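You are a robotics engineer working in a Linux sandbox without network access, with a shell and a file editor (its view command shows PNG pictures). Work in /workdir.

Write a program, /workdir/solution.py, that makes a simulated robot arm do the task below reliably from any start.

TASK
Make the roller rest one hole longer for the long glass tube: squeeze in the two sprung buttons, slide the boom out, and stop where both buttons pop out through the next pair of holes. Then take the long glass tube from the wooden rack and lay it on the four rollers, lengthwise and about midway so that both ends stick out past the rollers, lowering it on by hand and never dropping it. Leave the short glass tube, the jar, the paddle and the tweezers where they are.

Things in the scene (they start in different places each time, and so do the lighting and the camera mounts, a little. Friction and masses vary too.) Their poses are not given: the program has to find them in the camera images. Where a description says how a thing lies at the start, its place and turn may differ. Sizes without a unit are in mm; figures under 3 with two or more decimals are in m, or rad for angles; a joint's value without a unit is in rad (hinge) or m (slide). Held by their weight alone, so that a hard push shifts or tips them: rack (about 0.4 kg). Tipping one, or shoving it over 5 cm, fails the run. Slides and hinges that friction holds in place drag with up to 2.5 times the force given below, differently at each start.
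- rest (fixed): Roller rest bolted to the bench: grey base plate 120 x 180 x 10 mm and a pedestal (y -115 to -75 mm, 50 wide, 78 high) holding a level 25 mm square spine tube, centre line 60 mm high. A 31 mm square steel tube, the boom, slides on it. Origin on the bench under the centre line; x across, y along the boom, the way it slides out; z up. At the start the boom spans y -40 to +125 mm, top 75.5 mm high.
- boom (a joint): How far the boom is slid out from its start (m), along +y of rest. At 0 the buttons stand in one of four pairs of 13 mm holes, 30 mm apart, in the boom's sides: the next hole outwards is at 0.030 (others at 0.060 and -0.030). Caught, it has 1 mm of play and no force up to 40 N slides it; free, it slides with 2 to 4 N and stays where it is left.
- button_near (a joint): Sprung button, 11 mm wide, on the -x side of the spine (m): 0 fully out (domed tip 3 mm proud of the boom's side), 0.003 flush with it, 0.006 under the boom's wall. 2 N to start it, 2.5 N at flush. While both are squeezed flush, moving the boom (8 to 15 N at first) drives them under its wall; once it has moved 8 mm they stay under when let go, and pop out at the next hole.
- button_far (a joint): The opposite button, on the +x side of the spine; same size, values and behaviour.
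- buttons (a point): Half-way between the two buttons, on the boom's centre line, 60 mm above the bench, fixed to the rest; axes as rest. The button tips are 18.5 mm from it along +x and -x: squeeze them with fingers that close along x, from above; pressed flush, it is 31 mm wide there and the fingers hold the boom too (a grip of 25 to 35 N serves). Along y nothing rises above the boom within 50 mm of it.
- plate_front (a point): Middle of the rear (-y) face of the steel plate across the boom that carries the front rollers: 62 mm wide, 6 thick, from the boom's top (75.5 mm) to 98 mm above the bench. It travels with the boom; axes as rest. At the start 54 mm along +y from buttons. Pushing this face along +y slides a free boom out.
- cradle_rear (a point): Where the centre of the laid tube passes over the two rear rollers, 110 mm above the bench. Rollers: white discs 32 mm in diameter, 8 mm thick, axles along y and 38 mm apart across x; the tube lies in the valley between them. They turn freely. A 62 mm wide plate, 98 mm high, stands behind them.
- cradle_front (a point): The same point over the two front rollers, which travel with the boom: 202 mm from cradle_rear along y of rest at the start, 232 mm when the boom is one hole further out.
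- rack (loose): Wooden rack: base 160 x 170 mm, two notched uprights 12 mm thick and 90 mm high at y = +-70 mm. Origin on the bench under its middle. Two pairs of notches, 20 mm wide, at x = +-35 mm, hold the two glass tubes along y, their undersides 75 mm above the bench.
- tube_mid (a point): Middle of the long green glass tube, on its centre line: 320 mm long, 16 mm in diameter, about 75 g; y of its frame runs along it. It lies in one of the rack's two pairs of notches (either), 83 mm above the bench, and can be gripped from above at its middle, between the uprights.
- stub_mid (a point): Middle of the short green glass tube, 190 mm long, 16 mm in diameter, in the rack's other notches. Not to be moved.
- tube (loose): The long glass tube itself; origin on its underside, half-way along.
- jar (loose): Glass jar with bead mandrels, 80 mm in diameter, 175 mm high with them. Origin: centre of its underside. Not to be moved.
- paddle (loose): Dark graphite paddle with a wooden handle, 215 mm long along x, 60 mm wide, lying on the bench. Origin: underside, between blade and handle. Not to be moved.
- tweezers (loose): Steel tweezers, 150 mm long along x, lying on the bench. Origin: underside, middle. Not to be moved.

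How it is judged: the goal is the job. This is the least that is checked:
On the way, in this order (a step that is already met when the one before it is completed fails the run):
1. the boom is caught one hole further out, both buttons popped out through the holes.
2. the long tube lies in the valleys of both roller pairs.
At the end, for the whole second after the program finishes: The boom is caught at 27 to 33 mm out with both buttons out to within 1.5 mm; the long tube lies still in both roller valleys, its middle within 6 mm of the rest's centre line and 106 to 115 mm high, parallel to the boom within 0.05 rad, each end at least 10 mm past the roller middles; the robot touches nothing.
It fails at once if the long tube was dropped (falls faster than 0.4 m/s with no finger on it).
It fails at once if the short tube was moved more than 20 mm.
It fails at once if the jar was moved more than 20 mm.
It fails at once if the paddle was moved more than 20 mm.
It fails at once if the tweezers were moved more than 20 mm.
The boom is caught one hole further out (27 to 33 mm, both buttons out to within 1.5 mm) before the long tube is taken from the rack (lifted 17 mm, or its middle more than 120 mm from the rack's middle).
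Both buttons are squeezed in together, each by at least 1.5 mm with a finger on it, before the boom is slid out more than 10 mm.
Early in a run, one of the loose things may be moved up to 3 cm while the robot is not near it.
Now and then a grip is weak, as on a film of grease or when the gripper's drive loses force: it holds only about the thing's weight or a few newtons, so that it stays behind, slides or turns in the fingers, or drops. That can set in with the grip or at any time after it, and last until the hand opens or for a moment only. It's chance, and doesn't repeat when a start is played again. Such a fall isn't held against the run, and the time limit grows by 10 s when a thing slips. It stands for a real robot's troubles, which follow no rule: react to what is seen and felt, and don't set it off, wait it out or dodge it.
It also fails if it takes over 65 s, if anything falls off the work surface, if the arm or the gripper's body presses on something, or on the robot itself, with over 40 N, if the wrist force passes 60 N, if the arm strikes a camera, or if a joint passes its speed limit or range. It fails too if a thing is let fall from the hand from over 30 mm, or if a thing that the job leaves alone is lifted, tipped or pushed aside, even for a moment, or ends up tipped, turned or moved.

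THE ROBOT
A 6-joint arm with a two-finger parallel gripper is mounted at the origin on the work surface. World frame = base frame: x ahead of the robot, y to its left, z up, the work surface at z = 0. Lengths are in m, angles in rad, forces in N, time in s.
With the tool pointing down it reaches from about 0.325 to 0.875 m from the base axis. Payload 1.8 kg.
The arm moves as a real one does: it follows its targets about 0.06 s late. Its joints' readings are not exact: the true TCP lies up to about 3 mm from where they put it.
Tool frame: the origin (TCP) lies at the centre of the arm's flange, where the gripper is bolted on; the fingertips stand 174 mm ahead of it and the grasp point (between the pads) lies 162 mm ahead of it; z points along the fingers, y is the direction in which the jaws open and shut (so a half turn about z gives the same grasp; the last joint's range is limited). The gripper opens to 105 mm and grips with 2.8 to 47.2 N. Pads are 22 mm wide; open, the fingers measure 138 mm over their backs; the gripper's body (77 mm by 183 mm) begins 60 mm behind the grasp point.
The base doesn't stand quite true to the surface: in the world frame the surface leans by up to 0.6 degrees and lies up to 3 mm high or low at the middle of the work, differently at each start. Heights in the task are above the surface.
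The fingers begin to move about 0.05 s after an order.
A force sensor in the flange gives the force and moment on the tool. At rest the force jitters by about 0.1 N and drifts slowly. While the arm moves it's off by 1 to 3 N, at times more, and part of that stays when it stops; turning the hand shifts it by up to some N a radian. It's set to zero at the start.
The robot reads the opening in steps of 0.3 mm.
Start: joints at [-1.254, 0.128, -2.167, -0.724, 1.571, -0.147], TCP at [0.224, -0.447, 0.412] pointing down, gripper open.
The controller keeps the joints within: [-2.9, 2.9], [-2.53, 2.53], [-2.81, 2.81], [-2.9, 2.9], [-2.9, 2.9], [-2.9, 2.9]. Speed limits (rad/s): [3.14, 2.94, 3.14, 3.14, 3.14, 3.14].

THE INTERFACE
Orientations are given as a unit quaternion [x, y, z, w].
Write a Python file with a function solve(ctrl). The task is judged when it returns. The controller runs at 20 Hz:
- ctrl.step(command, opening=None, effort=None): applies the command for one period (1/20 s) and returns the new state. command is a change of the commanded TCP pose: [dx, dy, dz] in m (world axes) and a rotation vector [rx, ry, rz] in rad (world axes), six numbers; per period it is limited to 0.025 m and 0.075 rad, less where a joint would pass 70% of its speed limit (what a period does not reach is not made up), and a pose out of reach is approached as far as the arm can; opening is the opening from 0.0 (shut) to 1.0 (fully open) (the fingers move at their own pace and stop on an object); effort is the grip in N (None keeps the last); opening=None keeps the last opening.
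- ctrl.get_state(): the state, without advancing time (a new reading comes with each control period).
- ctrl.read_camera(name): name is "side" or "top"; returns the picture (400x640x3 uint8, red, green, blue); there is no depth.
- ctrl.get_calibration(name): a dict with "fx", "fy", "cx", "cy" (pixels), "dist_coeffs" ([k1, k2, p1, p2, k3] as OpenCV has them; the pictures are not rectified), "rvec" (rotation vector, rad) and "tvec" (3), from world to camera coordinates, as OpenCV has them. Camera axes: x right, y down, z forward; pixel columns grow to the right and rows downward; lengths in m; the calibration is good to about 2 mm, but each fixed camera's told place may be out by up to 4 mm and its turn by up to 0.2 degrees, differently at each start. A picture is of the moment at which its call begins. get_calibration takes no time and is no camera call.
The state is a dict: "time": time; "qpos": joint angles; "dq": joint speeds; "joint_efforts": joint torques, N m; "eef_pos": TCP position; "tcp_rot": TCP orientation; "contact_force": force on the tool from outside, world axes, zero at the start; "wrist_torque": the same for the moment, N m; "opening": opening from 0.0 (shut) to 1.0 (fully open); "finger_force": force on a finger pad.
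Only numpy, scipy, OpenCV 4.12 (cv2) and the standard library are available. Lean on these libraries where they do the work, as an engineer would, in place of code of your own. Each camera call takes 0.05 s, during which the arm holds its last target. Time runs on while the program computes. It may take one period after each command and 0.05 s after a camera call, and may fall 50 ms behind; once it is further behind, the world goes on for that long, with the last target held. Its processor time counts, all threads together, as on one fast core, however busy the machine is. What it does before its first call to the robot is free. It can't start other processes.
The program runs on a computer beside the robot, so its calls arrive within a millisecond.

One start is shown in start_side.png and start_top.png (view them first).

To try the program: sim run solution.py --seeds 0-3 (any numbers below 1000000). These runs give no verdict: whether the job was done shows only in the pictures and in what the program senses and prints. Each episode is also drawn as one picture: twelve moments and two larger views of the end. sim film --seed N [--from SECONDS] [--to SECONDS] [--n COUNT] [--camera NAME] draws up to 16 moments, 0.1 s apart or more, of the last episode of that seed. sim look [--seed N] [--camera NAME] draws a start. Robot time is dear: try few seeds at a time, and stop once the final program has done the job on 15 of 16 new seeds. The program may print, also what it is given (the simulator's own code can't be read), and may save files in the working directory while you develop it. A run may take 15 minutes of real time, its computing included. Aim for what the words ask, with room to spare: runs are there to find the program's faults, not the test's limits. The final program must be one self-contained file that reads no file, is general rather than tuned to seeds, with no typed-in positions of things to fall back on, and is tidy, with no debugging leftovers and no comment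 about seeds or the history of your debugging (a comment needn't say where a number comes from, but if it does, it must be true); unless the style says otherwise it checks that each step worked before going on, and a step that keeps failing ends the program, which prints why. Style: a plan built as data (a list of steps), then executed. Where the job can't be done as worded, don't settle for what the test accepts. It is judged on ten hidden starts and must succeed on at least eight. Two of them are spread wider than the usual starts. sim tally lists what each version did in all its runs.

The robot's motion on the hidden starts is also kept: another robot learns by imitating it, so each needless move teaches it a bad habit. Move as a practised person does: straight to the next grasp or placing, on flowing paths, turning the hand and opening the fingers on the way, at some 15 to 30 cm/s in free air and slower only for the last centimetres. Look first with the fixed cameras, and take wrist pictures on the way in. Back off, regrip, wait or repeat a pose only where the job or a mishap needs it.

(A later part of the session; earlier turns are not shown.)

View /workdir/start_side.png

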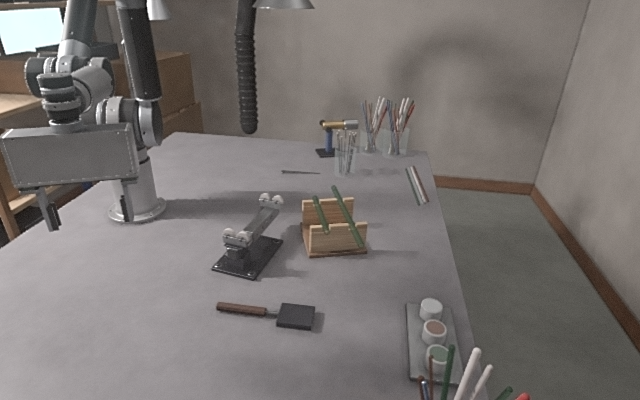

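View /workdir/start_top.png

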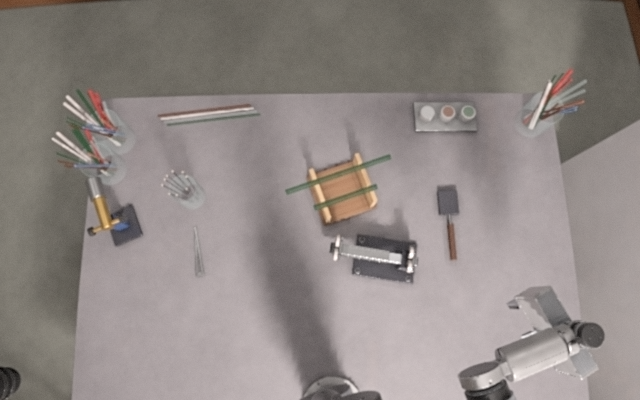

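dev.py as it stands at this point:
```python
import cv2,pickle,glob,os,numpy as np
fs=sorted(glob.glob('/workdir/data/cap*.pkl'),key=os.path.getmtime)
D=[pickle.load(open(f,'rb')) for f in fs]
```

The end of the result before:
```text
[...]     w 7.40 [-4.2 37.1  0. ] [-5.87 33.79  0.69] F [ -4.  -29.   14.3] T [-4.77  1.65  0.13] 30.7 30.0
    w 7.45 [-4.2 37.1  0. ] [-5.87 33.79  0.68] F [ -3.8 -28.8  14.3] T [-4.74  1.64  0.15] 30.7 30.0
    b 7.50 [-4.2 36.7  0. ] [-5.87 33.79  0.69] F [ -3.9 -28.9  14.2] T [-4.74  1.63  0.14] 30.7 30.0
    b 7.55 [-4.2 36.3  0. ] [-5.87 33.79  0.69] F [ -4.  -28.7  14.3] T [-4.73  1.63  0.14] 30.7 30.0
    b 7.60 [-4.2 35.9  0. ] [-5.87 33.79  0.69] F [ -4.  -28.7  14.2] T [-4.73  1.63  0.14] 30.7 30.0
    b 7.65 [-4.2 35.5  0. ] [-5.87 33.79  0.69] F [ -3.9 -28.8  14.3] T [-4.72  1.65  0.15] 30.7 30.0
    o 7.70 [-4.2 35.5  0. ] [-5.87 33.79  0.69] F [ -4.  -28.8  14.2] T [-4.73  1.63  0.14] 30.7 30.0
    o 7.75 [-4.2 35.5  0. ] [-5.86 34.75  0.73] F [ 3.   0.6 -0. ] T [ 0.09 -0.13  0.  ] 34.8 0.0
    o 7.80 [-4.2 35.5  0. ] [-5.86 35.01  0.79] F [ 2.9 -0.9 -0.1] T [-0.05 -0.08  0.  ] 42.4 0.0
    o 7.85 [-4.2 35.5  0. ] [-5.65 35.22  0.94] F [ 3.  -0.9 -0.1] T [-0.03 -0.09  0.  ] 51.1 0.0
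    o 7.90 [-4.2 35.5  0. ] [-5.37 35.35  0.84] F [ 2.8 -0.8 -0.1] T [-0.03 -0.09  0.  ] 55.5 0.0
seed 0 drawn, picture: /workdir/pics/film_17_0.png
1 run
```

```bash
cd /workdir; python3 -c "
from dev import *
s=pickle.load(open('data/exp_259671.pkl','rb'))
cv2.imwrite('/tmp/a.png',cv2.resize(np.vstack([np.hstack([x['top'][100:400,150:470,::-1],x['side'][30:330,130:450,::-1]]) for x in s[1:]]),None,fx=2.6,fy=2.6,interpolation=cv2.INTER_CUBIC))"
```

View /tmp/a.png

View /workdir/pics/film_17_0.png

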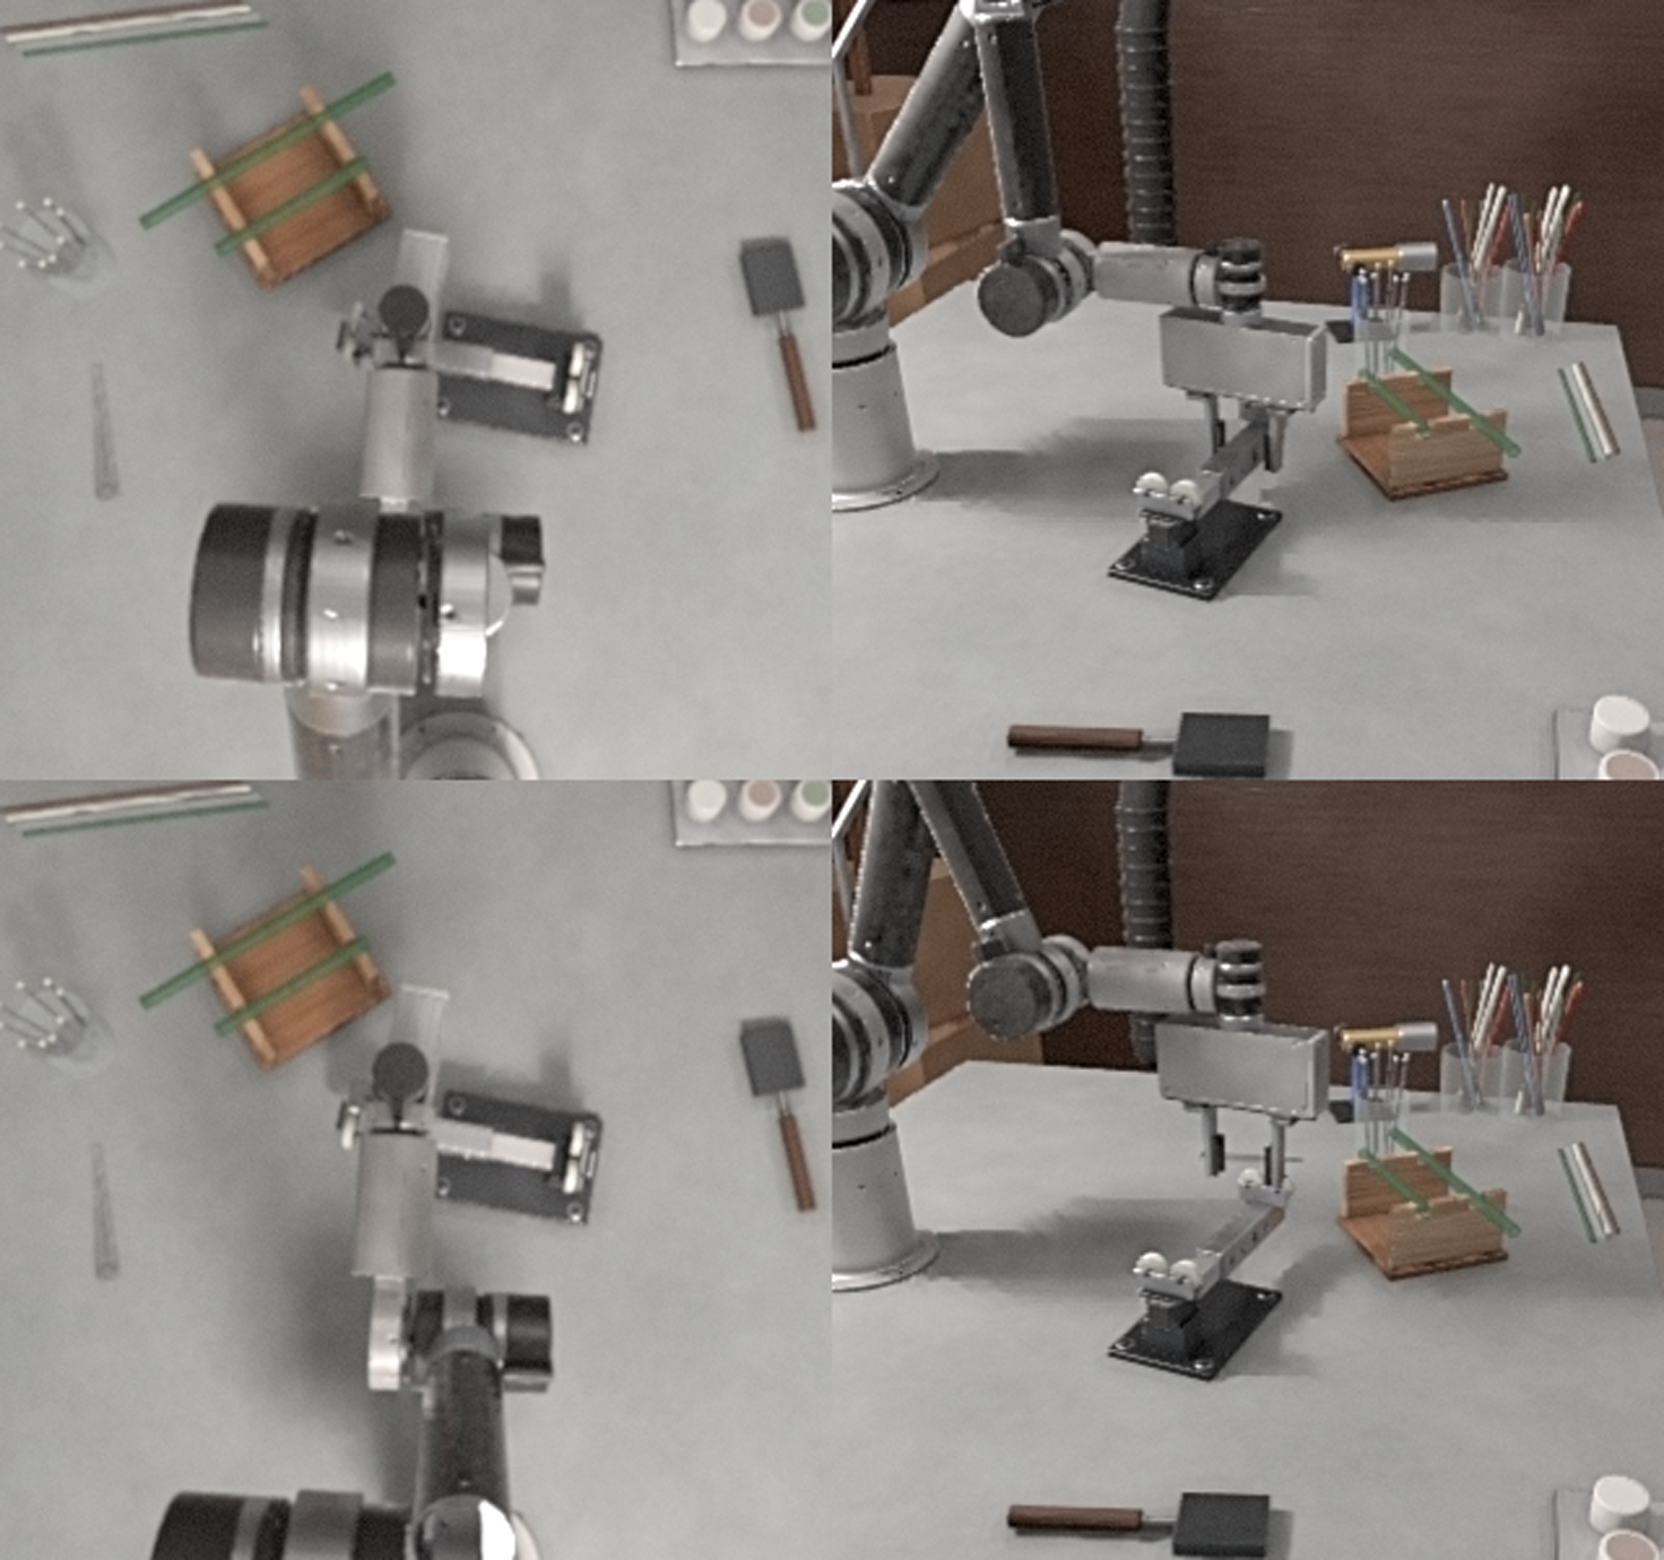

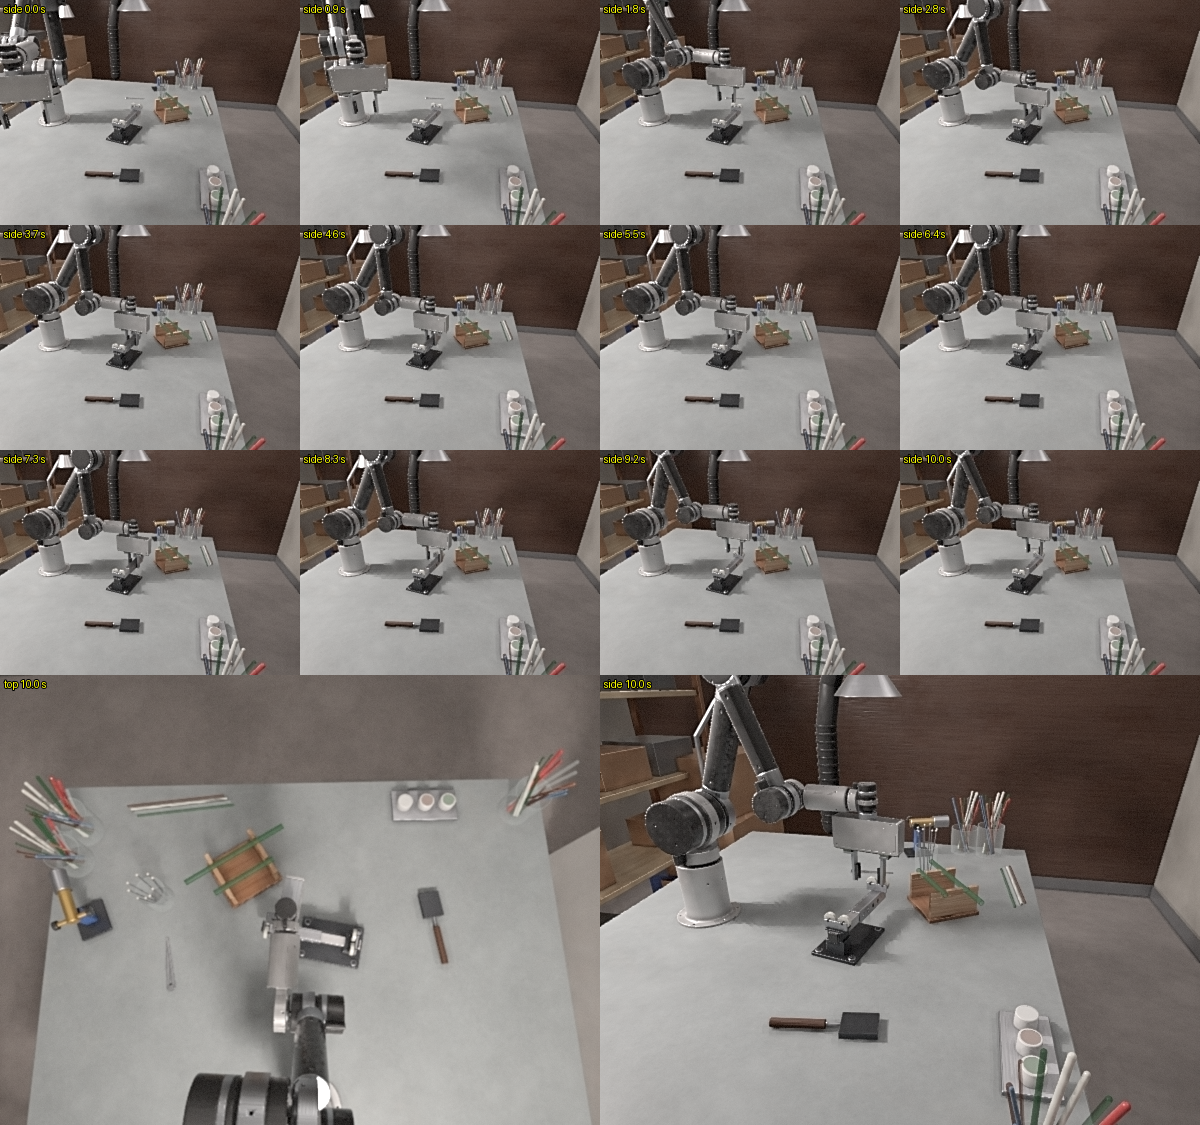

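```bash
cd /workdir; cat > solution.py <<'E'
"""Make the roller rest one hole longer, then lay the long glass tube on its rollers.

The job is the list PLAN at the end of the file. Each step checks its own result and raises
Mishap if it did not work; the step's remedy then runs and the plan resumes at the step it names.
Lengths are in m, angles in rad, forces in N.
"""
from collections import Counter, namedtuple

import cv2
import numpy as np
from scipy import ndimage, optimize
from scipy.spatial.transform import Rotation

# Robot
PERIOD = 0.05
GRASP_AHEAD = 0.162         # flange to grasp point
TIP_AHEAD = 0.012           # grasp point to fingertips
FULL_OPENING = 0.105
REACH = (0.30, 0.90)
LAST_JOINT_LIMIT = 2.75
UP = np.array([0.0, 0.0, 1.0])

# Roller rest, in its own frame
PLATE_HALF = np.array([0.060, 0.090])
PLATE_TOP = 0.010
PLATE_MID_Y = -0.040
BUTTONS = np.array([0.0, 0.040, 0.060])
BOOM_WIDTH = 0.031
BOOM_TOP = 0.0755
HOLE_PITCH = 0.030
CATCH_PLAY = 0.001
REAR_ROLLERS_Y = -0.095
FRONT_ROLLERS_Y = 0.107     # with the boom not yet slid out
SEAT = np.array([0.0, (REAR_ROLLERS_Y + FRONT_ROLLERS_Y + HOLE_PITCH) / 2, 0.110])

# Tubes
TUBE_LENGTH = 0.320
STUB_LENGTH = 0.190
TUBE_RADIUS = 0.008
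RACKED_HEIGHT = 0.083

# Handling
SPEED = 0.28
ACCELERATION = 0.8
TURN_RATE = 1.0
TRAVEL_HEIGHT = 0.150       # of the grasp point: fingertips and tube clear the rollers
BOOM_OPENING = 0.062
TUBE_OPENING = 0.044
FEELING_GRIP = 5.0
BOOM_GRIP = 30.0
TUBE_GRIP = 18.0
GRIP_DEPTH = 0.004          # the tube sits this far behind the grasp point
BUMP_FORCE = 14.0
MAX_FAILURES = 4            # of any one step


class Mishap(Exception):
    """A step did not have its intended result."""


def unit(v):
    return v / np.linalg.norm(v)


class Frame:
    """An upright frame standing on the bench."""

    def __init__(self, x, y, yaw):
        self.origin = np.array([x, y, 0.0])
        self.yaw = yaw
        c, s = np.cos(yaw), np.sin(yaw)
        self.axes = np.array([[c, s, 0.0], [-s, c, 0.0], UP])
        self.across, self.along = self.axes[:2]

    def to_world(self, points):
        return np.asarray(points) @ self.axes + self.origin

    def to_local(self, points):
        return (np.asarray(points) - self.origin) @ self.axes.T


# ---------------------------------------------------------------------------------- vision

class Camera:
    def __init__(self, ctrl, name):
        cal = ctrl.get_calibration(name)
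        self.read = lambda: ctrl.read_camera(name)
        self.rotation = cv2.Rodrigues(np.asarray(cal["rvec"], float))[0]
        self.position = -self.rotation.T @ np.ravel(cal["tvec"])
        self.focal = np.array([cal["fx"], cal["fy"]])
        self.centre = np.array([cal["cx"], cal["cy"]])
        self.distortion = np.ravel(cal["dist_coeffs"])

    def project(self, points):
        """Pixels of world points, of any array shape (faster on large grids than cv2's)."""
        k1, k2, p1, p2, k3 = self.distortion
        local = (points - self.position) @ self.rotation.T
        x, y = local[..., 0] / local[..., 2], local[..., 1] / local[..., 2]
        r2 = x * x + y * y
        radial = 1 + r2 * (k1 + r2 * (k2 + r2 * k3))
        u = x * radial + 2 * p1 * x * y + p2 * (r2 + 2 * x * x)
        v = y * radial + 2 * p2 * x * y + p1 * (r2 + 2 * y * y)
        return np.stack([u, v], -1) * self.focal + self.centre

    def sample(self, image, points):
        return sample(image, self.project(points))

    def at_height(self, point, z):
        """The point at height z on the line of sight through `point`."""
        ray = point - self.position
        return self.position + ray * ((np.asarray(z)[..., None] - self.position[2]) / ray[2])


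def sample(image, pixels):
    return cv2.remap(image, pixels.astype(np.float32), None, cv2.INTER_LINEAR,
                     borderMode=cv2.BORDER_REPLICATE)


def grid(xs, ys, z):
    x, y = np.meshgrid(xs, ys, indexing="ij")
    return np.dstack([x, y, np.full_like(x, z)])


def grey(picture):
    return cv2.cvtColor(picture, cv2.COLOR_RGB2GRAY).astype(np.float32)


def greenness(picture):
    """High on green glass; near zero on grey and on wood, whatever the light."""
    log = cv2.log(picture.astype(np.float32) + 8)
    green = cv2.GaussianBlur(cv2.transform(log, np.array([[-0.5, 1.0, -0.5]])), (0, 0), 0.6)
    return green - np.median(green[::8, ::8])


CELL = 0.004
BENCH_X, BENCH_Y = np.arange(0.20, 1.00, CELL), np.arange(-0.60, 0.60, CELL)


def search_plate(camera, image):
    """Rough (x, y, yaw) of the rest's base plate: a dark rectangle on the lighter bench."""
    bench = grid(BENCH_X, BENCH_Y, PLATE_TOP)
    shade = np.log(camera.sample(image, bench) + 5)
    shade = np.clip(shade - np.median(shade), -0.8, 0)
    span = np.arange(-32, 33) * CELL
    window = grid(span, span, 0.0)
    found = []
    for yaw in np.radians(np.arange(-90, 90, 5)):
        local = np.abs(Frame(0, 0, yaw).to_local(window)[..., :2])
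        outside = (local - PLATE_HALF).max(-1)
        beside_boom = local[..., 0] > 0.025
        inner = beside_boom & (outside < 0) & (outside > -0.020)
        outer = beside_boom & (outside > 0) & (outside < 0.016)
        contrast = cv2.filter2D(shade, -1, outer / outer.sum() - inner / inner.sum())
        best = np.unravel_index(contrast.argmax(), contrast.shape)
        found.append((contrast[best], *bench[best][:2], yaw))
    return np.array(max(found)[1:])


def plate_outline(camera, plate):
    """Points on the plate's outline as the camera sees it, and their outward normals."""
    points, normals = [], []
    for axis in (0, 1):
        for sign in (1, -1):
            normal = sign * np.eye(3)[axis]
            middle = normal * PLATE_HALF[axis]
            wall_seen = normal @ (plate.to_local(camera.position) - middle) > 0
            half = PLATE_HALF[1 - axis] - 0.006
            for s in np.arange(-half, half + 1e-6, 0.003):
                if axis == 0 or abs(s) > 0.036:     # boom and rollers hide the short sides' middles
                    points.append(middle + s * np.eye(3)[1 - axis] + (not wall_seen) * PLATE_TOP * UP)
                    normals.append(normal)
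    return np.array(points), np.array(normals)


def fit_plate(camera, image, pose, fit_yaw=True):
    """Refine the plate's pose on its edges; also gives the share of the outline that fits."""
    pose = np.array(pose)
    free = 3 if fit_yaw else 2
    for reach in (4, 3, 2, 2):
        plate = Frame(*pose)
        points, normals = plate_outline(camera, plate)
        pixels = camera.project(plate.to_world(points))
        tangent = camera.project(plate.to_world(points + 0.001 * np.cross(normals, UP))) - pixels
        out = tangent[:, ::-1] * [1, -1] / np.linalg.norm(tangent, axis=1, keepdims=True)
        shifted = camera.project(plate.to_world(points + 0.001 * normals)) - pixels
        out *= np.sign((shifted * out).sum(1, keepdims=True))
        scan = pixels[:, None] + np.arange(-reach, reach + 0.01, 0.125)[:, None] * out[:, None]
        rise = sample(image, scan + 0.75 * out[:, None]) - sample(image, scan - 0.75 * out[:, None])
        rise = ndimage.gaussian_filter1d(rise, 3, axis=1)
        peak = rise.argmax(1)
        seen = (rise.max(1) > 6) & (peak > 0) & (peak < rise.shape[1] - 1)
        if seen.sum() < 10:
            return pose, 0.0
        edges = scan[np.arange(len(peak)), peak]

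        def misfit(values):
            model = Frame(*values, *pose[free:]).to_world(points)
            return ((camera.project(model) - edges) * out).sum(1)[seen]

        fit = optimize.least_squares(misfit, pose[:free], loss="cauchy", f_scale=0.3,
                                     x_scale=[0.001, 0.001, 0.01][:free], xtol=1e-5)
        pose[:free] = fit.x
    return pose, (np.abs(fit.fun) < 0.5).sum() / len(points)


def rest_on_plate(pose):
    return Frame(*Frame(*pose).to_world([0, -PLATE_MID_Y, 0])[:2], pose[2])


def boom_lead(camera, image, rest):
    """How much brighter the boom's place is than the pedestal's: positive if `rest` faces right."""
    xs = np.linspace(-0.008, 0.008, 5)
    dark_ys = np.r_[-0.085:-0.077:5j, -0.128:-0.112:5j]
    boom, pedestal = (np.median(camera.sample(image, rest.to_world(grid(xs, ys, BOOM_TOP))))
                      for ys in (2 * PLATE_MID_Y - dark_ys, dark_ys))
    return np.log((boom + 5) / (pedestal + 5))


def boom_travel(camera, before, now, rest):
    """How far the front rollers have moved along the rest between two pictures."""
    step, back, ahead = 0.0005, 0.010, 0.070
    xs = np.arange(-0.036, 0.0361, 0.002)
    first, last = FRONT_ROLLERS_Y - 0.018, FRONT_ROLLERS_Y + 0.018

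    def strip(picture, start, stop):
        patch = camera.sample(grey(picture), rest.to_world(grid(xs, np.arange(start, stop, step), 0.1)))
        return patch - ndimage.gaussian_filter1d(patch, 0.006 / step, axis=1)

    match = cv2.matchTemplate(strip(now, first - back, last + ahead), strip(before, first, last),
                              cv2.TM_CCOEFF_NORMED).ravel()
    if match.max() < 0.4:
        raise Mishap("the front rollers cannot be made out")
    return match.argmax() * step - back


class Rod(namedtuple("Rod", "a b")):
    """A tube's centre line, from end a to end b."""

    @property
    def middle(self):
        return (self.a + self.b) / 2

    @property
    def length(self):
        return np.linalg.norm(self.b - self.a)

    @property
    def direction(self):
        return unit(self.b - self.a)

    def distance(self, point):
        return np.linalg.norm(np.cross(point - self.a, self.direction))


def trace_rod(camera, green, rod):
    """Fit a rough rod to the green stripe under it, bridging parts that the arm hides."""
    along, across = np.arange(-0.34, 0.34, 0.001), np.arange(-0.018, 0.0181, 0.001)
    for _ in range(3):
        side = np.cross(UP, rod.direction)
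        strip = camera.sample(green, rod.middle + along[:, None, None] * rod.direction
                              + across[:, None] * side)
        strip = strip - np.minimum(strip[:, :3].mean(1), strip[:, -3:].mean(1))[:, None].clip(0)
        core = strip[:, np.abs(across) < 0.005].mean(1)
        own = np.abs(along) < rod.length / 2
        lit = core > 0.5 * np.percentile(core[own], 70)
        lit = ndimage.binary_opening(lit, np.ones(10))
        runs, _ = ndimage.label(ndimage.binary_closing(lit, np.ones(130)))
        if not runs[own].any():
            return None
        lit &= runs == np.bincount(runs[own & (runs > 0)]).argmax()
        weight = (strip[lit] - 0.4 * strip[lit].max(1, keepdims=True)).clip(1e-6)
        line = np.polyfit(along[lit], weight @ across / weight.sum(1), 1)
        rod = Rod(*(rod.middle + s * rod.direction + np.polyval(line, s) * side
                    for s in along[lit][[0, -1]]))
    return rod


def find_rods(camera, picture, z):
    """The green tubes within the arm's reach, each taken to lie level at height z."""
    green = greenness(picture)
    bench = grid(BENCH_X, BENCH_Y, z)
    view = camera.sample(green, bench)
    view[np.linalg.norm(bench[..., :2], axis=-1) > REACH[1]] = 0
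    mask = (view > max(0.06, 0.45 * np.percentile(view, 99.8))).astype(np.uint8)
    rods = []
    for _ in range(4):
        lines = cv2.HoughLinesP(mask, 1, np.pi / 180, 14, minLineLength=16, maxLineGap=4)
        if lines is None:
            break
        c0, r0, c1, r1 = max(lines[:, 0].tolist(), key=lambda l: np.hypot(l[2] - l[0], l[3] - l[1]))
        rod = trace_rod(camera, green, Rod(bench[r0, c0], bench[r1, c1]))
        cv2.line(mask, (c0, r0), (c1, r1), 0, 3)
        if rod is not None:
            cells = [(round((p[1] - BENCH_Y[0]) / CELL), round((p[0] - BENCH_X[0]) / CELL)) for p in rod]
            cv2.line(mask, *cells, 0, 7)
            if np.linalg.norm(rod.middle[:2]) < REACH[1]:
                rods.append(rod)
    return rods


def rod_of_length(rods, length, tolerance):
    fitting = [rod for rod in rods if abs(rod.length - length) < tolerance]
    return min(fitting, key=lambda rod: abs(rod.length - length), default=None)


def raise_rod(top, side, side_picture, rod):
    """The long tube in space: its ends lie on the top camera's lines of sight through `rod`'s,
    at the heights that agree with the side picture and with the tube's length."""
    heights = np.arange(TUBE_RADIUS, 0.17, 0.002)
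    pairs = grid(heights, heights, 0.0).reshape(-1, 3)
    a, b = top.at_height(rod.a, pairs[:, 0]), top.at_height(rod.b, pairs[:, 1])
    points = a[:, None] + np.linspace(0.02, 0.98, 25)[:, None] * (b - a)[:, None]
    green = cv2.GaussianBlur(greenness(side_picture), (0, 0), 1.0)
    support = side.sample(green, points).clip(0, 0.25).mean(1)
    stretch = np.linalg.norm(b - a, axis=1) - TUBE_LENGTH
    best = np.argmax(support - 0.01 * (stretch / 0.005) ** 2 - 0.02 * pairs.sum(1))
    return Rod(a[best], b[best])


# ---------------------------------------------------------------------------------- motion

def rounded_path(corners, radius):
    """Points 1 mm apart along a polyline whose corners are rounded."""
    points = [corners[0]]
    u = np.linspace(0, 1, 30)[:, None]
    for before, corner, after in zip(corners, corners[1:], corners[2:]):
        entry, leave = (corner + (p - corner) * min(0.5, radius / max(np.linalg.norm(p - corner), 1e-6))
                        for p in (before, after))
        points.extend((1 - u) ** 2 * entry + 2 * u * (1 - u) * corner + u ** 2 * leave)
    points = np.array(points + [corners[-1]])
    run = np.r_[0, np.cumsum(np.linalg.norm(np.diff(points, axis=0), axis=1))]
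    even = np.linspace(0, run[-1], max(4, int(run[-1] / 0.001)))
    return np.column_stack([np.interp(even, run, column) for column in points.T])


class Arm:
    """Commands and reads the pose of the grasp point."""

    def __init__(self, ctrl):
        self.ctrl = ctrl
        self.state = ctrl.get_state()
        self.target = self.position
        self.rotation = Rotation.from_quat(self.state["tcp_rot"])

    @property
    def position(self):
        return self.state["eef_pos"] + Rotation.from_quat(self.state["tcp_rot"]).apply(GRASP_AHEAD * UP)

    @property
    def force(self):
        return np.array(self.state["contact_force"])

    @property
    def gap(self):
        return self.state["opening"] * FULL_OPENING

    def tick(self, target=None, rotation=None, gap=None, grip=None):
        target = self.target if target is None else target
        rotation = self.rotation if rotation is None else rotation
        shift = (target - rotation.apply(GRASP_AHEAD * UP)
                 - self.target + self.rotation.apply(GRASP_AHEAD * UP))
        self.state = self.ctrl.step(np.r_[shift, (rotation * self.rotation.inv()).as_rotvec()],
                                    opening=None if gap is None else gap / FULL_OPENING, effort=grip)
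        self.target, self.rotation = target, rotation

    def open_to(self, gap):
        """Open the fingers; returns as soon as they are well clear of what they held."""
        clear = min(self.gap + 0.012, gap - 0.002)
        for _ in range(20):
            self.tick(gap=gap)
            if self.gap > clear:
                return
        raise Mishap("the fingers do not open")

    def grip_along(self, direction, place):
        """The hand's rotation for gripping, from above, a bar that runs along `direction`."""
        swing = np.arctan2(place[1], place[0]) - np.arctan2(self.target[1], self.target[0])
        heading = self.rotation.apply([1, 0, 0])
        options = []
        for x in (direction, -direction):
            turn = np.arctan2(np.cross(heading, x)[2], heading[:2] @ x[:2])
            overrun = abs(self.state["qpos"][5] + swing - turn) > LAST_JOINT_LIMIT
            y = unit(np.cross(x, UP))
            options.append((overrun, abs(turn), np.column_stack([x, y, np.cross(x, y)])))
        return Rotation.from_matrix(min(options, key=lambda option: option[:2])[2])

    def follow(self, waypoints, rotation=None, gap=None, radius=0.035, end_speed=0.0, watch=None):
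        """Flow through the waypoints, turning the hand during the level part of the way.

        Stops on a bump. `watch` is called each period and ends the move by returning True.
        """
        path = rounded_path([self.target, *waypoints], radius)
        moves = np.diff(path, axis=0)
        ds = max(np.linalg.norm(moves, axis=1).mean(), 1e-6)
        first = self.rotation
        turn = np.zeros(3) if rotation is None else (rotation * first.inv()).as_rotvec()
        level = np.r_[0, np.cumsum(np.linalg.norm(moves[:, :2], axis=1) + 0.01 * ds)]
        share = level / level[-1]
        share = share * share * (3 - 2 * share)

        bend = np.linalg.norm(np.gradient(np.gradient(path, ds, axis=0), ds, axis=0), axis=1)
        speed = np.minimum(SPEED, np.sqrt(1.5 * ACCELERATION / (bend + 1e-6)))
        speed = np.minimum(speed, TURN_RATE / (np.gradient(share, ds) * np.linalg.norm(turn) + 1e-6))
        speed = np.minimum(speed, 0.03 + 5 * ds * np.arange(len(path))[::-1])
        speed[0], speed[-1] = 0.0, end_speed
        for order in (range(len(path)), range(len(path))[::-1]):
            for i, j in zip(order, order[1:]):
                speed[j] = min(speed[j], np.sqrt(speed[i] ** 2 + 2 * ACCELERATION * ds))
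        times = np.r_[0, np.cumsum(2 * ds / (speed[1:] + speed[:-1]))]

        unloaded = self.force
        for t in np.linspace(0, times[-1], int(np.ceil(times[-1] / PERIOD)) + 1)[1:]:
            self.tick(np.array([np.interp(t, times, column) for column in path.T]),
                      Rotation.from_rotvec(turn * np.interp(t, times, share)) * first, gap)
            if watch is not None and watch():
                return
            if np.linalg.norm(self.force - unloaded) > BUMP_FORCE:
                self.tick(self.position + 0.003 * unit(self.force - unloaded))
                raise Mishap("the hand bumped into something")

    def hop_to(self, place, rotation, **options):
        """Up to travel height, across, and down to `place`."""
        height = max(TRAVEL_HEIGHT, place[2] + 0.035)
        waypoints = [np.r_[place[:2], height], place]
        if self.target[2] < height - 0.01 and np.linalg.norm((place - self.target)[:2]) > 0.002:
            waypoints.insert(0, np.r_[self.target[:2], height])
        self.follow(waypoints, rotation, **options)

    def check_arrival(self):
        for _ in range(8):
            self.tick()
            if np.linalg.norm(self.position - self.target) < 0.003:
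                return
        self.target = self.position
        self.rotation = Rotation.from_quat(self.state["tcp_rot"])
        raise Mishap("the arm did not reach its target")


# ----------------------------------------------------------------------------------- steps

class Job:
    """The steps of the job and what they find out. Things are kept where the top camera sees
    them; `offset` leads from there to where the arm has to go."""

    def __init__(self, ctrl):
        self.arm = Arm(ctrl)
        self.top, self.side = Camera(ctrl, "top"), Camera(ctrl, "side")
        self.first_picture = self.rest = self.tube = self.stub = self.unloaded = None
        self.offset = np.zeros(3)
        self.boom_out = 0.0
        self.button_aims = [-0.001, -0.010, 0.008]  # along the boom; the next if the last missed
        self.grip_shift = 0.0                       # from the tube's middle, along the hand's x
        self.grip_depth = GRIP_DEPTH

    def survey(self):
        self.first_picture = self.top.read()
        image, side_image = grey(self.first_picture), grey(self.side.read())
        pose, quality = fit_plate(self.top, image, search_plate(self.top, image))
        if quality < 0.3:
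            raise Mishap("the roller rest is not in sight")
        self.rest = rest_on_plate(pose)
        if boom_lead(self.top, image, self.rest) < 0:
            self.rest = rest_on_plate(pose + [0, 0, np.pi])
        # The cameras' errors are independent; the side camera is the poorer judge of distance.
        side_pose, quality = fit_plate(self.side, side_image, pose, fit_yaw=False)
        if quality > 0.45 and np.linalg.norm(side_pose - pose) < 0.015:
            self.offset = (side_pose - pose) * [0.5, 0.3, 0.0]
        rods = find_rods(self.top, self.first_picture, RACKED_HEIGHT)
        self.tube = rod_of_length(rods, TUBE_LENGTH, 0.03)
        self.stub = rod_of_length(rods, STUB_LENGTH, 0.03)
        if self.tube is None or self.stub is None:
            raise Mishap("the two glass tubes are not in sight")

    def reach_boom(self):
        """Straddle the boom at its first pair of holes, where the buttons stand at the start."""
        ahead = self.boom_out + self.button_aims[0]
        if self.boom_out < 0.010:
            ahead -= self.boom_out / 2
        place = self.rest.to_world(BUTTONS + [0, ahead, 0]) + self.offset
        self.arm.hop_to(place, self.arm.grip_along(self.rest.along, place), gap=BOOM_OPENING, radius=0.05)
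        self.arm.check_arrival()

    def squeeze_buttons(self):
        """Close lightly, give way to the finger that touches first, then grip."""
        arm, across = self.arm, self.rest.across
        self.unloaded = arm.force
        for _ in range(50):
            slack = (arm.gap - BOOM_WIDTH) / 2
            if slack < 0.0003:
                break
            push = (arm.force - self.unloaded) @ across
            give = np.sign(push) * np.clip(0.3 * slack, 0.0003, 0.001) * (abs(push) > 3)
            arm.tick(arm.target + give * across, gap=0.0, grip=FEELING_GRIP)
        for _ in range(2):
            arm.tick(arm.target + self.side_relief(), grip=BOOM_GRIP)
        if abs(arm.gap - BOOM_WIDTH) > 0.0015:
            raise Mishap(f"the fingers stopped {arm.gap * 1000:.0f} mm apart, not flush on the boom")

    def side_relief(self):
        """A step that eases the load across the boom."""
        load = self.arm.force - self.unloaded
        load -= (load @ self.rest.along) * self.rest.along
        return np.clip(load * 2.5e-5, -0.0006, 0.0006)

    def slide_boom(self):
        """Pull until the buttons catch, which must be felt where the next holes are due."""
        arm = self.arm
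        sense = 1 if self.boom_out < HOLE_PITCH + 0.003 else -1
        ahead = sense * self.rest.along
        due = sense * (HOLE_PITCH - self.boom_out) + CATCH_PLAY
        start, stride, pulls, sideways = arm.position, 0.0, [], []
        for _ in range(160):
            travel = (arm.position - start) @ ahead
            load = arm.force - self.unloaded
            pull = -load @ ahead
            pulls.append(pull)
            sideways.append(self.rest.to_local(arm.position)[0])
            drag = np.clip(np.median(pulls), 0, 10)
            if travel > due - 0.002 and pull > drag + 10:
                self.offset += (np.median(sideways) - self.offset @ self.rest.across) * self.rest.across
                return
            if pull > 28:
                if self.boom_out + travel < 0.008:
                    self.button_aims.append(self.button_aims.pop(0))
                raise Mishap(f"the boom sticks after {travel * 1000:.0f} mm")
            never_pulled = self.boom_out < 0.003 and travel > 0.010 and max(pulls) < 4.5
            if never_pulled or travel > due + 0.004:
                raise Mishap("the fingers slid along the boom")
            pace = 0.0008 if travel < 0.008 else np.clip(0.2 * (due - travel), 0.0006, 0.0016)
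            stride = min(stride + 0.0002, pace) * (np.linalg.norm(load) < 38)
            arm.tick(arm.target + stride * ahead + self.side_relief())
        raise Mishap("the boom does not slide")

    def let_go_of_boom(self):
        self.arm.open_to(BOOM_OPENING - 0.008)

    def measure_boom(self):
        """Let go, uncover the front rollers and see how far out the boom has come."""
        self.let_go_of_boom()
        above = self.rest.to_world([0, BUTTONS[1] - 0.05, TRAVEL_HEIGHT]) + self.offset
        self.arm.follow([np.r_[self.arm.target[:2], TRAVEL_HEIGHT], above])
        self.arm.tick()
        self.boom_out = boom_travel(self.top, self.first_picture, self.top.read(), self.rest)

    def sight_tube(self):
        """Look again, since the rack may have been moved; the hand may hide one end of a tube."""
        rods = find_rods(self.top, self.top.read(), RACKED_HEIGHT)
        tube = rod_of_length(rods, TUBE_LENGTH, 0.012)
        if tube is None:
            near = [rod for rod in rods if STUB_LENGTH + 0.015 < rod.length < TUBE_LENGTH
                    and rod.distance(self.tube.middle) < 0.04]
            if not near:
                raise Mishap("the long tube is not in sight in the rack")
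            hand = self.top.at_height(self.arm.position + GRASP_AHEAD * UP, RACKED_HEIGHT)
            hidden, end = sorted(near[0], key=lambda p: np.linalg.norm(p - hand))
            tube = Rod(end, end + TUBE_LENGTH * unit(hidden - end))
        moved = tube.middle - self.tube.middle
        self.tube = tube
        self.stub = rod_of_length(rods, STUB_LENGTH, 0.012) or Rod(self.stub.a + moved, self.stub.b + moved)

    def obstacles(self):
        """Boxes (frame, low corner, high corner) around the rest, the rack and the short tube."""
        front = FRONT_ROLLERS_Y + HOLE_PITCH
        boxes = [(self.rest, [-0.060, -0.130, 0.0], [0.060, 0.050, PLATE_TOP]),
                 (self.rest, [-0.035, -0.125, 0.0], [0.035, -0.075, 0.112]),
                 (self.rest, [-0.019, -0.075, 0.0], [0.019, front + 0.020, BOOM_TOP]),
                 (self.rest, [-0.035, front - 0.014, BOOM_TOP], [0.035, front + 0.005, 0.112])]
        across = unit(np.cross(self.stub.direction, UP))
        across *= np.sign(across @ (self.racked_middle - self.stub.middle))
        rack = Frame(*(self.stub.middle + 0.035 * across)[:2], np.arctan2(across[1], across[0]))
        return boxes + [(rack, [-0.080, -0.085, 0.0], [0.080, 0.085, 0.012]),
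                        (rack, [-0.080, -0.076, 0.0], [0.080, -0.064, 0.090]),
                        (rack, [-0.080, 0.064, 0.0], [0.080, 0.076, 0.090]),
                        (rack, [-0.043, -0.095, 0.075], [-0.027, 0.095, 0.091])]

    def clearance(self, place, rotation):
        """Least distance from the open hand at `place` to an obstacle."""
        def block(half_x, half_y, zs):
            xs, ys = (np.linspace(-h, h, int(2 * h / 0.008) + 2) for h in (half_x, half_y))
            return np.vstack([grid(xs, ys, z).reshape(-1, 3) for z in zs])

        fingers = block(0.011, TUBE_OPENING / 2 + 0.017, np.linspace(-0.06, TIP_AHEAD, 9))
        points = place + rotation.apply(np.vstack([fingers, block(0.039, 0.092, [-0.06, -0.075, -0.09])]))
        return min(np.maximum(low - frame.to_local(points), frame.to_local(points) - high).max(1).min()
                   for frame, low, high in self.obstacles())

    def reach_tube(self):
        """Straddle the tube as near to its middle as there is room for the hand."""
        rotation = self.arm.grip_along(self.tube.direction, self.tube.middle)
        lengthwise, _, down = rotation.as_matrix().T
        for shift in sorted(np.arange(-8, 9) * 0.01, key=abs):
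            centre = self.tube.middle + shift * lengthwise
            depth = min(GRIP_DEPTH, centre[2] - TIP_AHEAD - 0.004)
            place = centre + depth * down
            if self.clearance(place, rotation) > 0.004:
                break
        else:
            raise Mishap("there is no room for the hand where the tube lies")
        self.grip_shift, self.grip_depth = shift, depth
        self.arm.hop_to(place + self.offset, rotation, gap=TUBE_OPENING)
        self.arm.check_arrival()

    def grip_tube(self):
        arm = self.arm
        for _ in range(14):
            before = arm.gap
            arm.tick(gap=0.0, grip=TUBE_GRIP)
            if arm.state["finger_force"] > 0.6 * TUBE_GRIP and abs(arm.gap - before) < 0.001:
                break
        else:
            raise Mishap("the grip on the tube is weak")
        if abs(arm.gap - 2 * TUBE_RADIUS) > 0.003:
            raise Mishap(f"the fingers stopped {arm.gap * 1000:.0f} mm apart, not on the tube")

    def check_hold(self):
        if self.arm.gap < 2 * TUBE_RADIUS - 0.004:
            raise Mishap("the tube slipped out of the fingers")

    def seated_grip(self):
        """Where the grasp point is, and how the hand is turned, with the tube on the rollers."""
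        seat = self.rest.to_world(SEAT) + self.offset
        rotation = self.arm.grip_along(self.rest.along, seat)
        return seat + rotation.apply([self.grip_shift, 0, self.grip_depth]), rotation

    def carry_tube(self):
        place, rotation = self.seated_grip()
        self.arm.hop_to(place + 0.007 * UP, rotation, radius=0.03, end_speed=0.02, watch=self.check_hold)

    def lower_tube(self):
        """Lower until the rollers are felt to bear the tube."""
        arm = self.arm
        lowest = self.seated_grip()[0][2] - 0.010
        unloaded = arm.force
        while (arm.force - unloaded)[2] < 4 and arm.position[2] > lowest:
            if arm.target[2] < lowest - 0.006:
                break
            arm.tick(arm.target - 0.0007 * UP)
            self.check_hold()

    def let_go_of_tube(self):
        self.arm.open_to(TUBE_OPENING)
        self.arm.follow([np.r_[self.arm.target[:2], TRAVEL_HEIGHT + 0.01]])

    def seated(self, tube):
        ends = self.rest.to_local(np.array(tube))
        return (np.abs(ends[:, 0]).max() < 0.008 and ends[:, 1].min() < REAR_ROLLERS_Y - 0.015
                and ends[:, 1].max() > FRONT_ROLLERS_Y + HOLE_PITCH + 0.015)

    def check_tube(self):
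        tube = rod_of_length(find_rods(self.top, self.top.read(), SEAT[2]), TUBE_LENGTH, 0.012)
        if tube is None or not self.seated(tube):
            raise Mishap("the tube is not seen lying on the rollers")

    def find_lost_tube(self):
        """Let go, rise out of the cameras' way and find the tube wherever it has come to rest."""
        arm = self.arm
        arm.open_to(TUBE_OPENING)
        above = np.r_[arm.target[:2], max(arm.target[2], TRAVEL_HEIGHT + 0.04)]
        aside = np.r_[unit(above[:2]) * (REACH[0] + 0.08), above[2]]
        last = None
        for view in (above, above, aside, aside, aside, aside):
            if np.linalg.norm(view - arm.target) > 0.005:
                arm.follow([view])
            for _ in range(3):
                arm.tick()
            rod = rod_of_length(find_rods(self.top, self.top.read(), RACKED_HEIGHT), TUBE_LENGTH, 0.04)
            if rod and last and np.linalg.norm(rod.middle - last.middle) < 0.002:
                self.tube = raise_rod(self.top, self.side, self.side.read(), rod)
                if abs(self.tube.length - TUBE_LENGTH) < 0.012:
                    return "check the tube" if self.seated(self.tube) else None
            last = rod
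        raise Mishap("the long tube is not seen lying still anywhere within reach")


# ------------------------------------------------------------------------------------ plan

# If `action` fails, `remedy` runs and the plan resumes at the step that the remedy returns,
# or else at `resume`.
Step = namedtuple("Step", "name action remedy resume")

PLAN = [
    Step("survey the bench", Job.survey, None, "survey the bench"),
    Step("reach for the boom", Job.reach_boom, Job.measure_boom, "reach for the boom"),
    Step("squeeze the buttons", Job.squeeze_buttons, Job.let_go_of_boom, "reach for the boom"),
    Step("slide the boom", Job.slide_boom, Job.measure_boom, "reach for the boom"),
    Step("let go of the boom", Job.let_go_of_boom, None, "let go of the boom"),
    Step("sight the tube", Job.sight_tube, Job.find_lost_tube, "reach for the tube"),
    Step("reach for the tube", Job.reach_tube, Job.find_lost_tube, "reach for the tube"),
    Step("grip the tube", Job.grip_tube, Job.find_lost_tube, "reach for the tube"),
    Step("carry the tube", Job.carry_tube, Job.find_lost_tube, "reach for the tube"),
    Step("lower the tube", Job.lower_tube, Job.find_lost_tube, "reach for the tube"),
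    Step("let go of the tube", Job.let_go_of_tube, None, "let go of the tube"),
    Step("check the tube", Job.check_tube, Job.find_lost_tube, "reach for the tube"),
]


def solve(ctrl):
    job = Job(ctrl)
    names = [step.name for step in PLAN]
    failures = Counter()
    index = 0
    while index < len(PLAN):
        step = PLAN[index]
        try:
            step.action(job)
            index += 1
        except Mishap as mishap:
            print(f"{step.name}: {mishap}")
            failures[step.name] += 1
            if failures[step.name] >= MAX_FAILURES:
                print(f"stopped: '{step.name}' failed {MAX_FAILURES} times")
                return
            try:
                index = names.index((step.remedy and step.remedy(job)) or step.resume)
            except Mishap as second:
                print(f"stopped: no way to recover, {second}")
                return
    print("done: the boom is caught one hole further out and the tube lies on the rollers")
E
python3 - <<'E'
s=open('/workdir/solution.py').read()
s=s.replace('''        moved = tube.middle - self.tube.middle
        self.tube = tube
        self.stub = rod_of_length(rods, STUB_LENGTH, 0.012) or Rod(self.stub.a + moved, self.stub.b + moved)
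''','''        self.rack = moved_with(self.rack, self.tube, tube)
        self.tube = tube
''')
s=s.replace('''        across = unit(np.cross(self.stub.direction, UP))
        across *= np.sign(across @ (self.racked_middle - self.stub.middle))
        rack = Frame(*(self.stub.middle + 0.035 * across)[:2], np.arctan2(across[1], across[0]))
''','''        rack = self.rack
''')
s=s.replace('''        self.stub = rod_of_length(rods, STUB_LENGTH, 0.03)
        if self.tube is None or self.stub is None:
            raise Mishap("the two glass tubes are not in sight")
''','''        stub = rod_of_length(rods, STUB_LENGTH, 0.03)
        if self.tube is None or stub is None:
            raise Mishap("the two glass tubes are not in sight")
        self.rack = rack_under(self.tube, stub.middle - self.tube.middle)
''')
s=s.replace("self.rack = moved_with(self.rack, self.tube, tube)","self.rack = rack_under(tube, -self.rack.across)")
s=s.replace("self.tube = self.stub = self.unloaded","self.rack = self.tube = self.unloaded")
s=s.replace('''def raise_rod(''','''def rack_under(tube, towards_stub):
    """The frame of the rack that holds the long tube; its x leads from the short tube to the long."""
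    across = unit(np.cross(tube.direction, UP))
    across *= -np.sign(across @ towards_stub)
    return Frame(*(tube.middle - NOTCH_X * across)[:2], np.arctan2(across[1], across[0]))


def raise_rod(''')
s=s.replace("RACKED_HEIGHT = 0.083\n","RACKED_HEIGHT = 0.083\nNOTCH_X = 0.035\n")
open('/workdir/solution.py','w').write(s)
E
cat > off.py <<'E'
from dev import *
import solution as S,time
class C:
    def __init__(s,d):s.d=d
    def get_state(s):return s.d['state']
    def get_calibration(s,n):return s.d[n+'_cal']
    def read_camera(s,n):return s.d[n][0]
if __name__=='__main__':
  for i,d in enumerate(D):
    j=S.Job(C(d));t=time.process_time();j.survey();t1=time.process_time();rods=S.find_rods(j.top,d['top'][1],.083);t2=time.process_time()
    r3=S.raise_rod(j.top,j.side,d['side'][0],j.tube)
    print(i,j.rest.origin[:2].round(4),round(j.rest.yaw,3),'lead %.2f'%S.boom_lead(j.top,S.grey(d['top'][0]),j.rest),(j.offset*1e3)[:2].round(1),j.tube.middle[:2].round(4),[round(r.length*1e3) for r in rods],((rods[0].middle-j.tube.middle)*1e3)[:2].round(1),'z',round(r3.a[2]*1e3),round(r3.b[2]*1e3),'t %.2f %.3f'%(t1-t,t2-t1),S.boom_travel(j.top,d['top'][0],d['top'][1],j.rest))
  j=S.Job(C(D[0]));j.survey();s=pickle.load(open('data/exp_259671.pkl','rb'))
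  print([S.boom_travel(j.top,s[0]['top'],x['top'],j.rest) for x in s[2:]])
E
python3 off.py
```

```text
0 [ 0.4527 -0.0329] -0.214 lead 0.30 [-3.6  1. ] [0.6934 0.1955] [319, 189, 282] [ 0.2 -0.3] z 84 80 t 0.29 0.036 0.0
1 [0.5025 0.1428] 0.191 lead 0.61 [0. 0.] [0.6363 0.0471] [317, 186] [ 0.  -0.6] z 70 64 t 0.24 0.024 0.0
2 [0.454  0.0484] -0.178 lead 0.70 [-1.8 -0.2] [0.6965 0.0752] [320, 192] [-0.  0.] z 88 70 t 0.23 0.024 0.0
Traceback (most recent call last):
  File "/workdir/off.py", line 12, in <module>
    print(i,j.rest.origin[:2].round(4),round(j.rest.yaw,3),'lead %.2f'%S.boom_lead(j.top,S.grey(d['top'][0]),j.rest),(j.offset*1e3)[:2].round(1),j.tube.middle[:2].round(4),[round(r.length*1e3) for r in rods],((rods[0].middle-j.tube.middle)*1e3)[:2].round(1),'z',round(r3.a[2]*1e3),round(r3.b[2]*1e3),'t %.2f %.3f'%(t1-t,t2-t1),S.boom_travel(j.top,d['top'][0],d['top'][1],j.rest))
                                                                                                                                                                                                                                                                                                                                       ~~~~~~~~~~~~~^^^^^^^^^^^^^^^^^^^^^^^^^^^^^^^^^^^^^^
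  File "/workdir/solution.py", line 233, in boom_travel
    raise Mishap("the front rollers cannot be made out")
solution.Mishap: the front rollers cannot be made out
```

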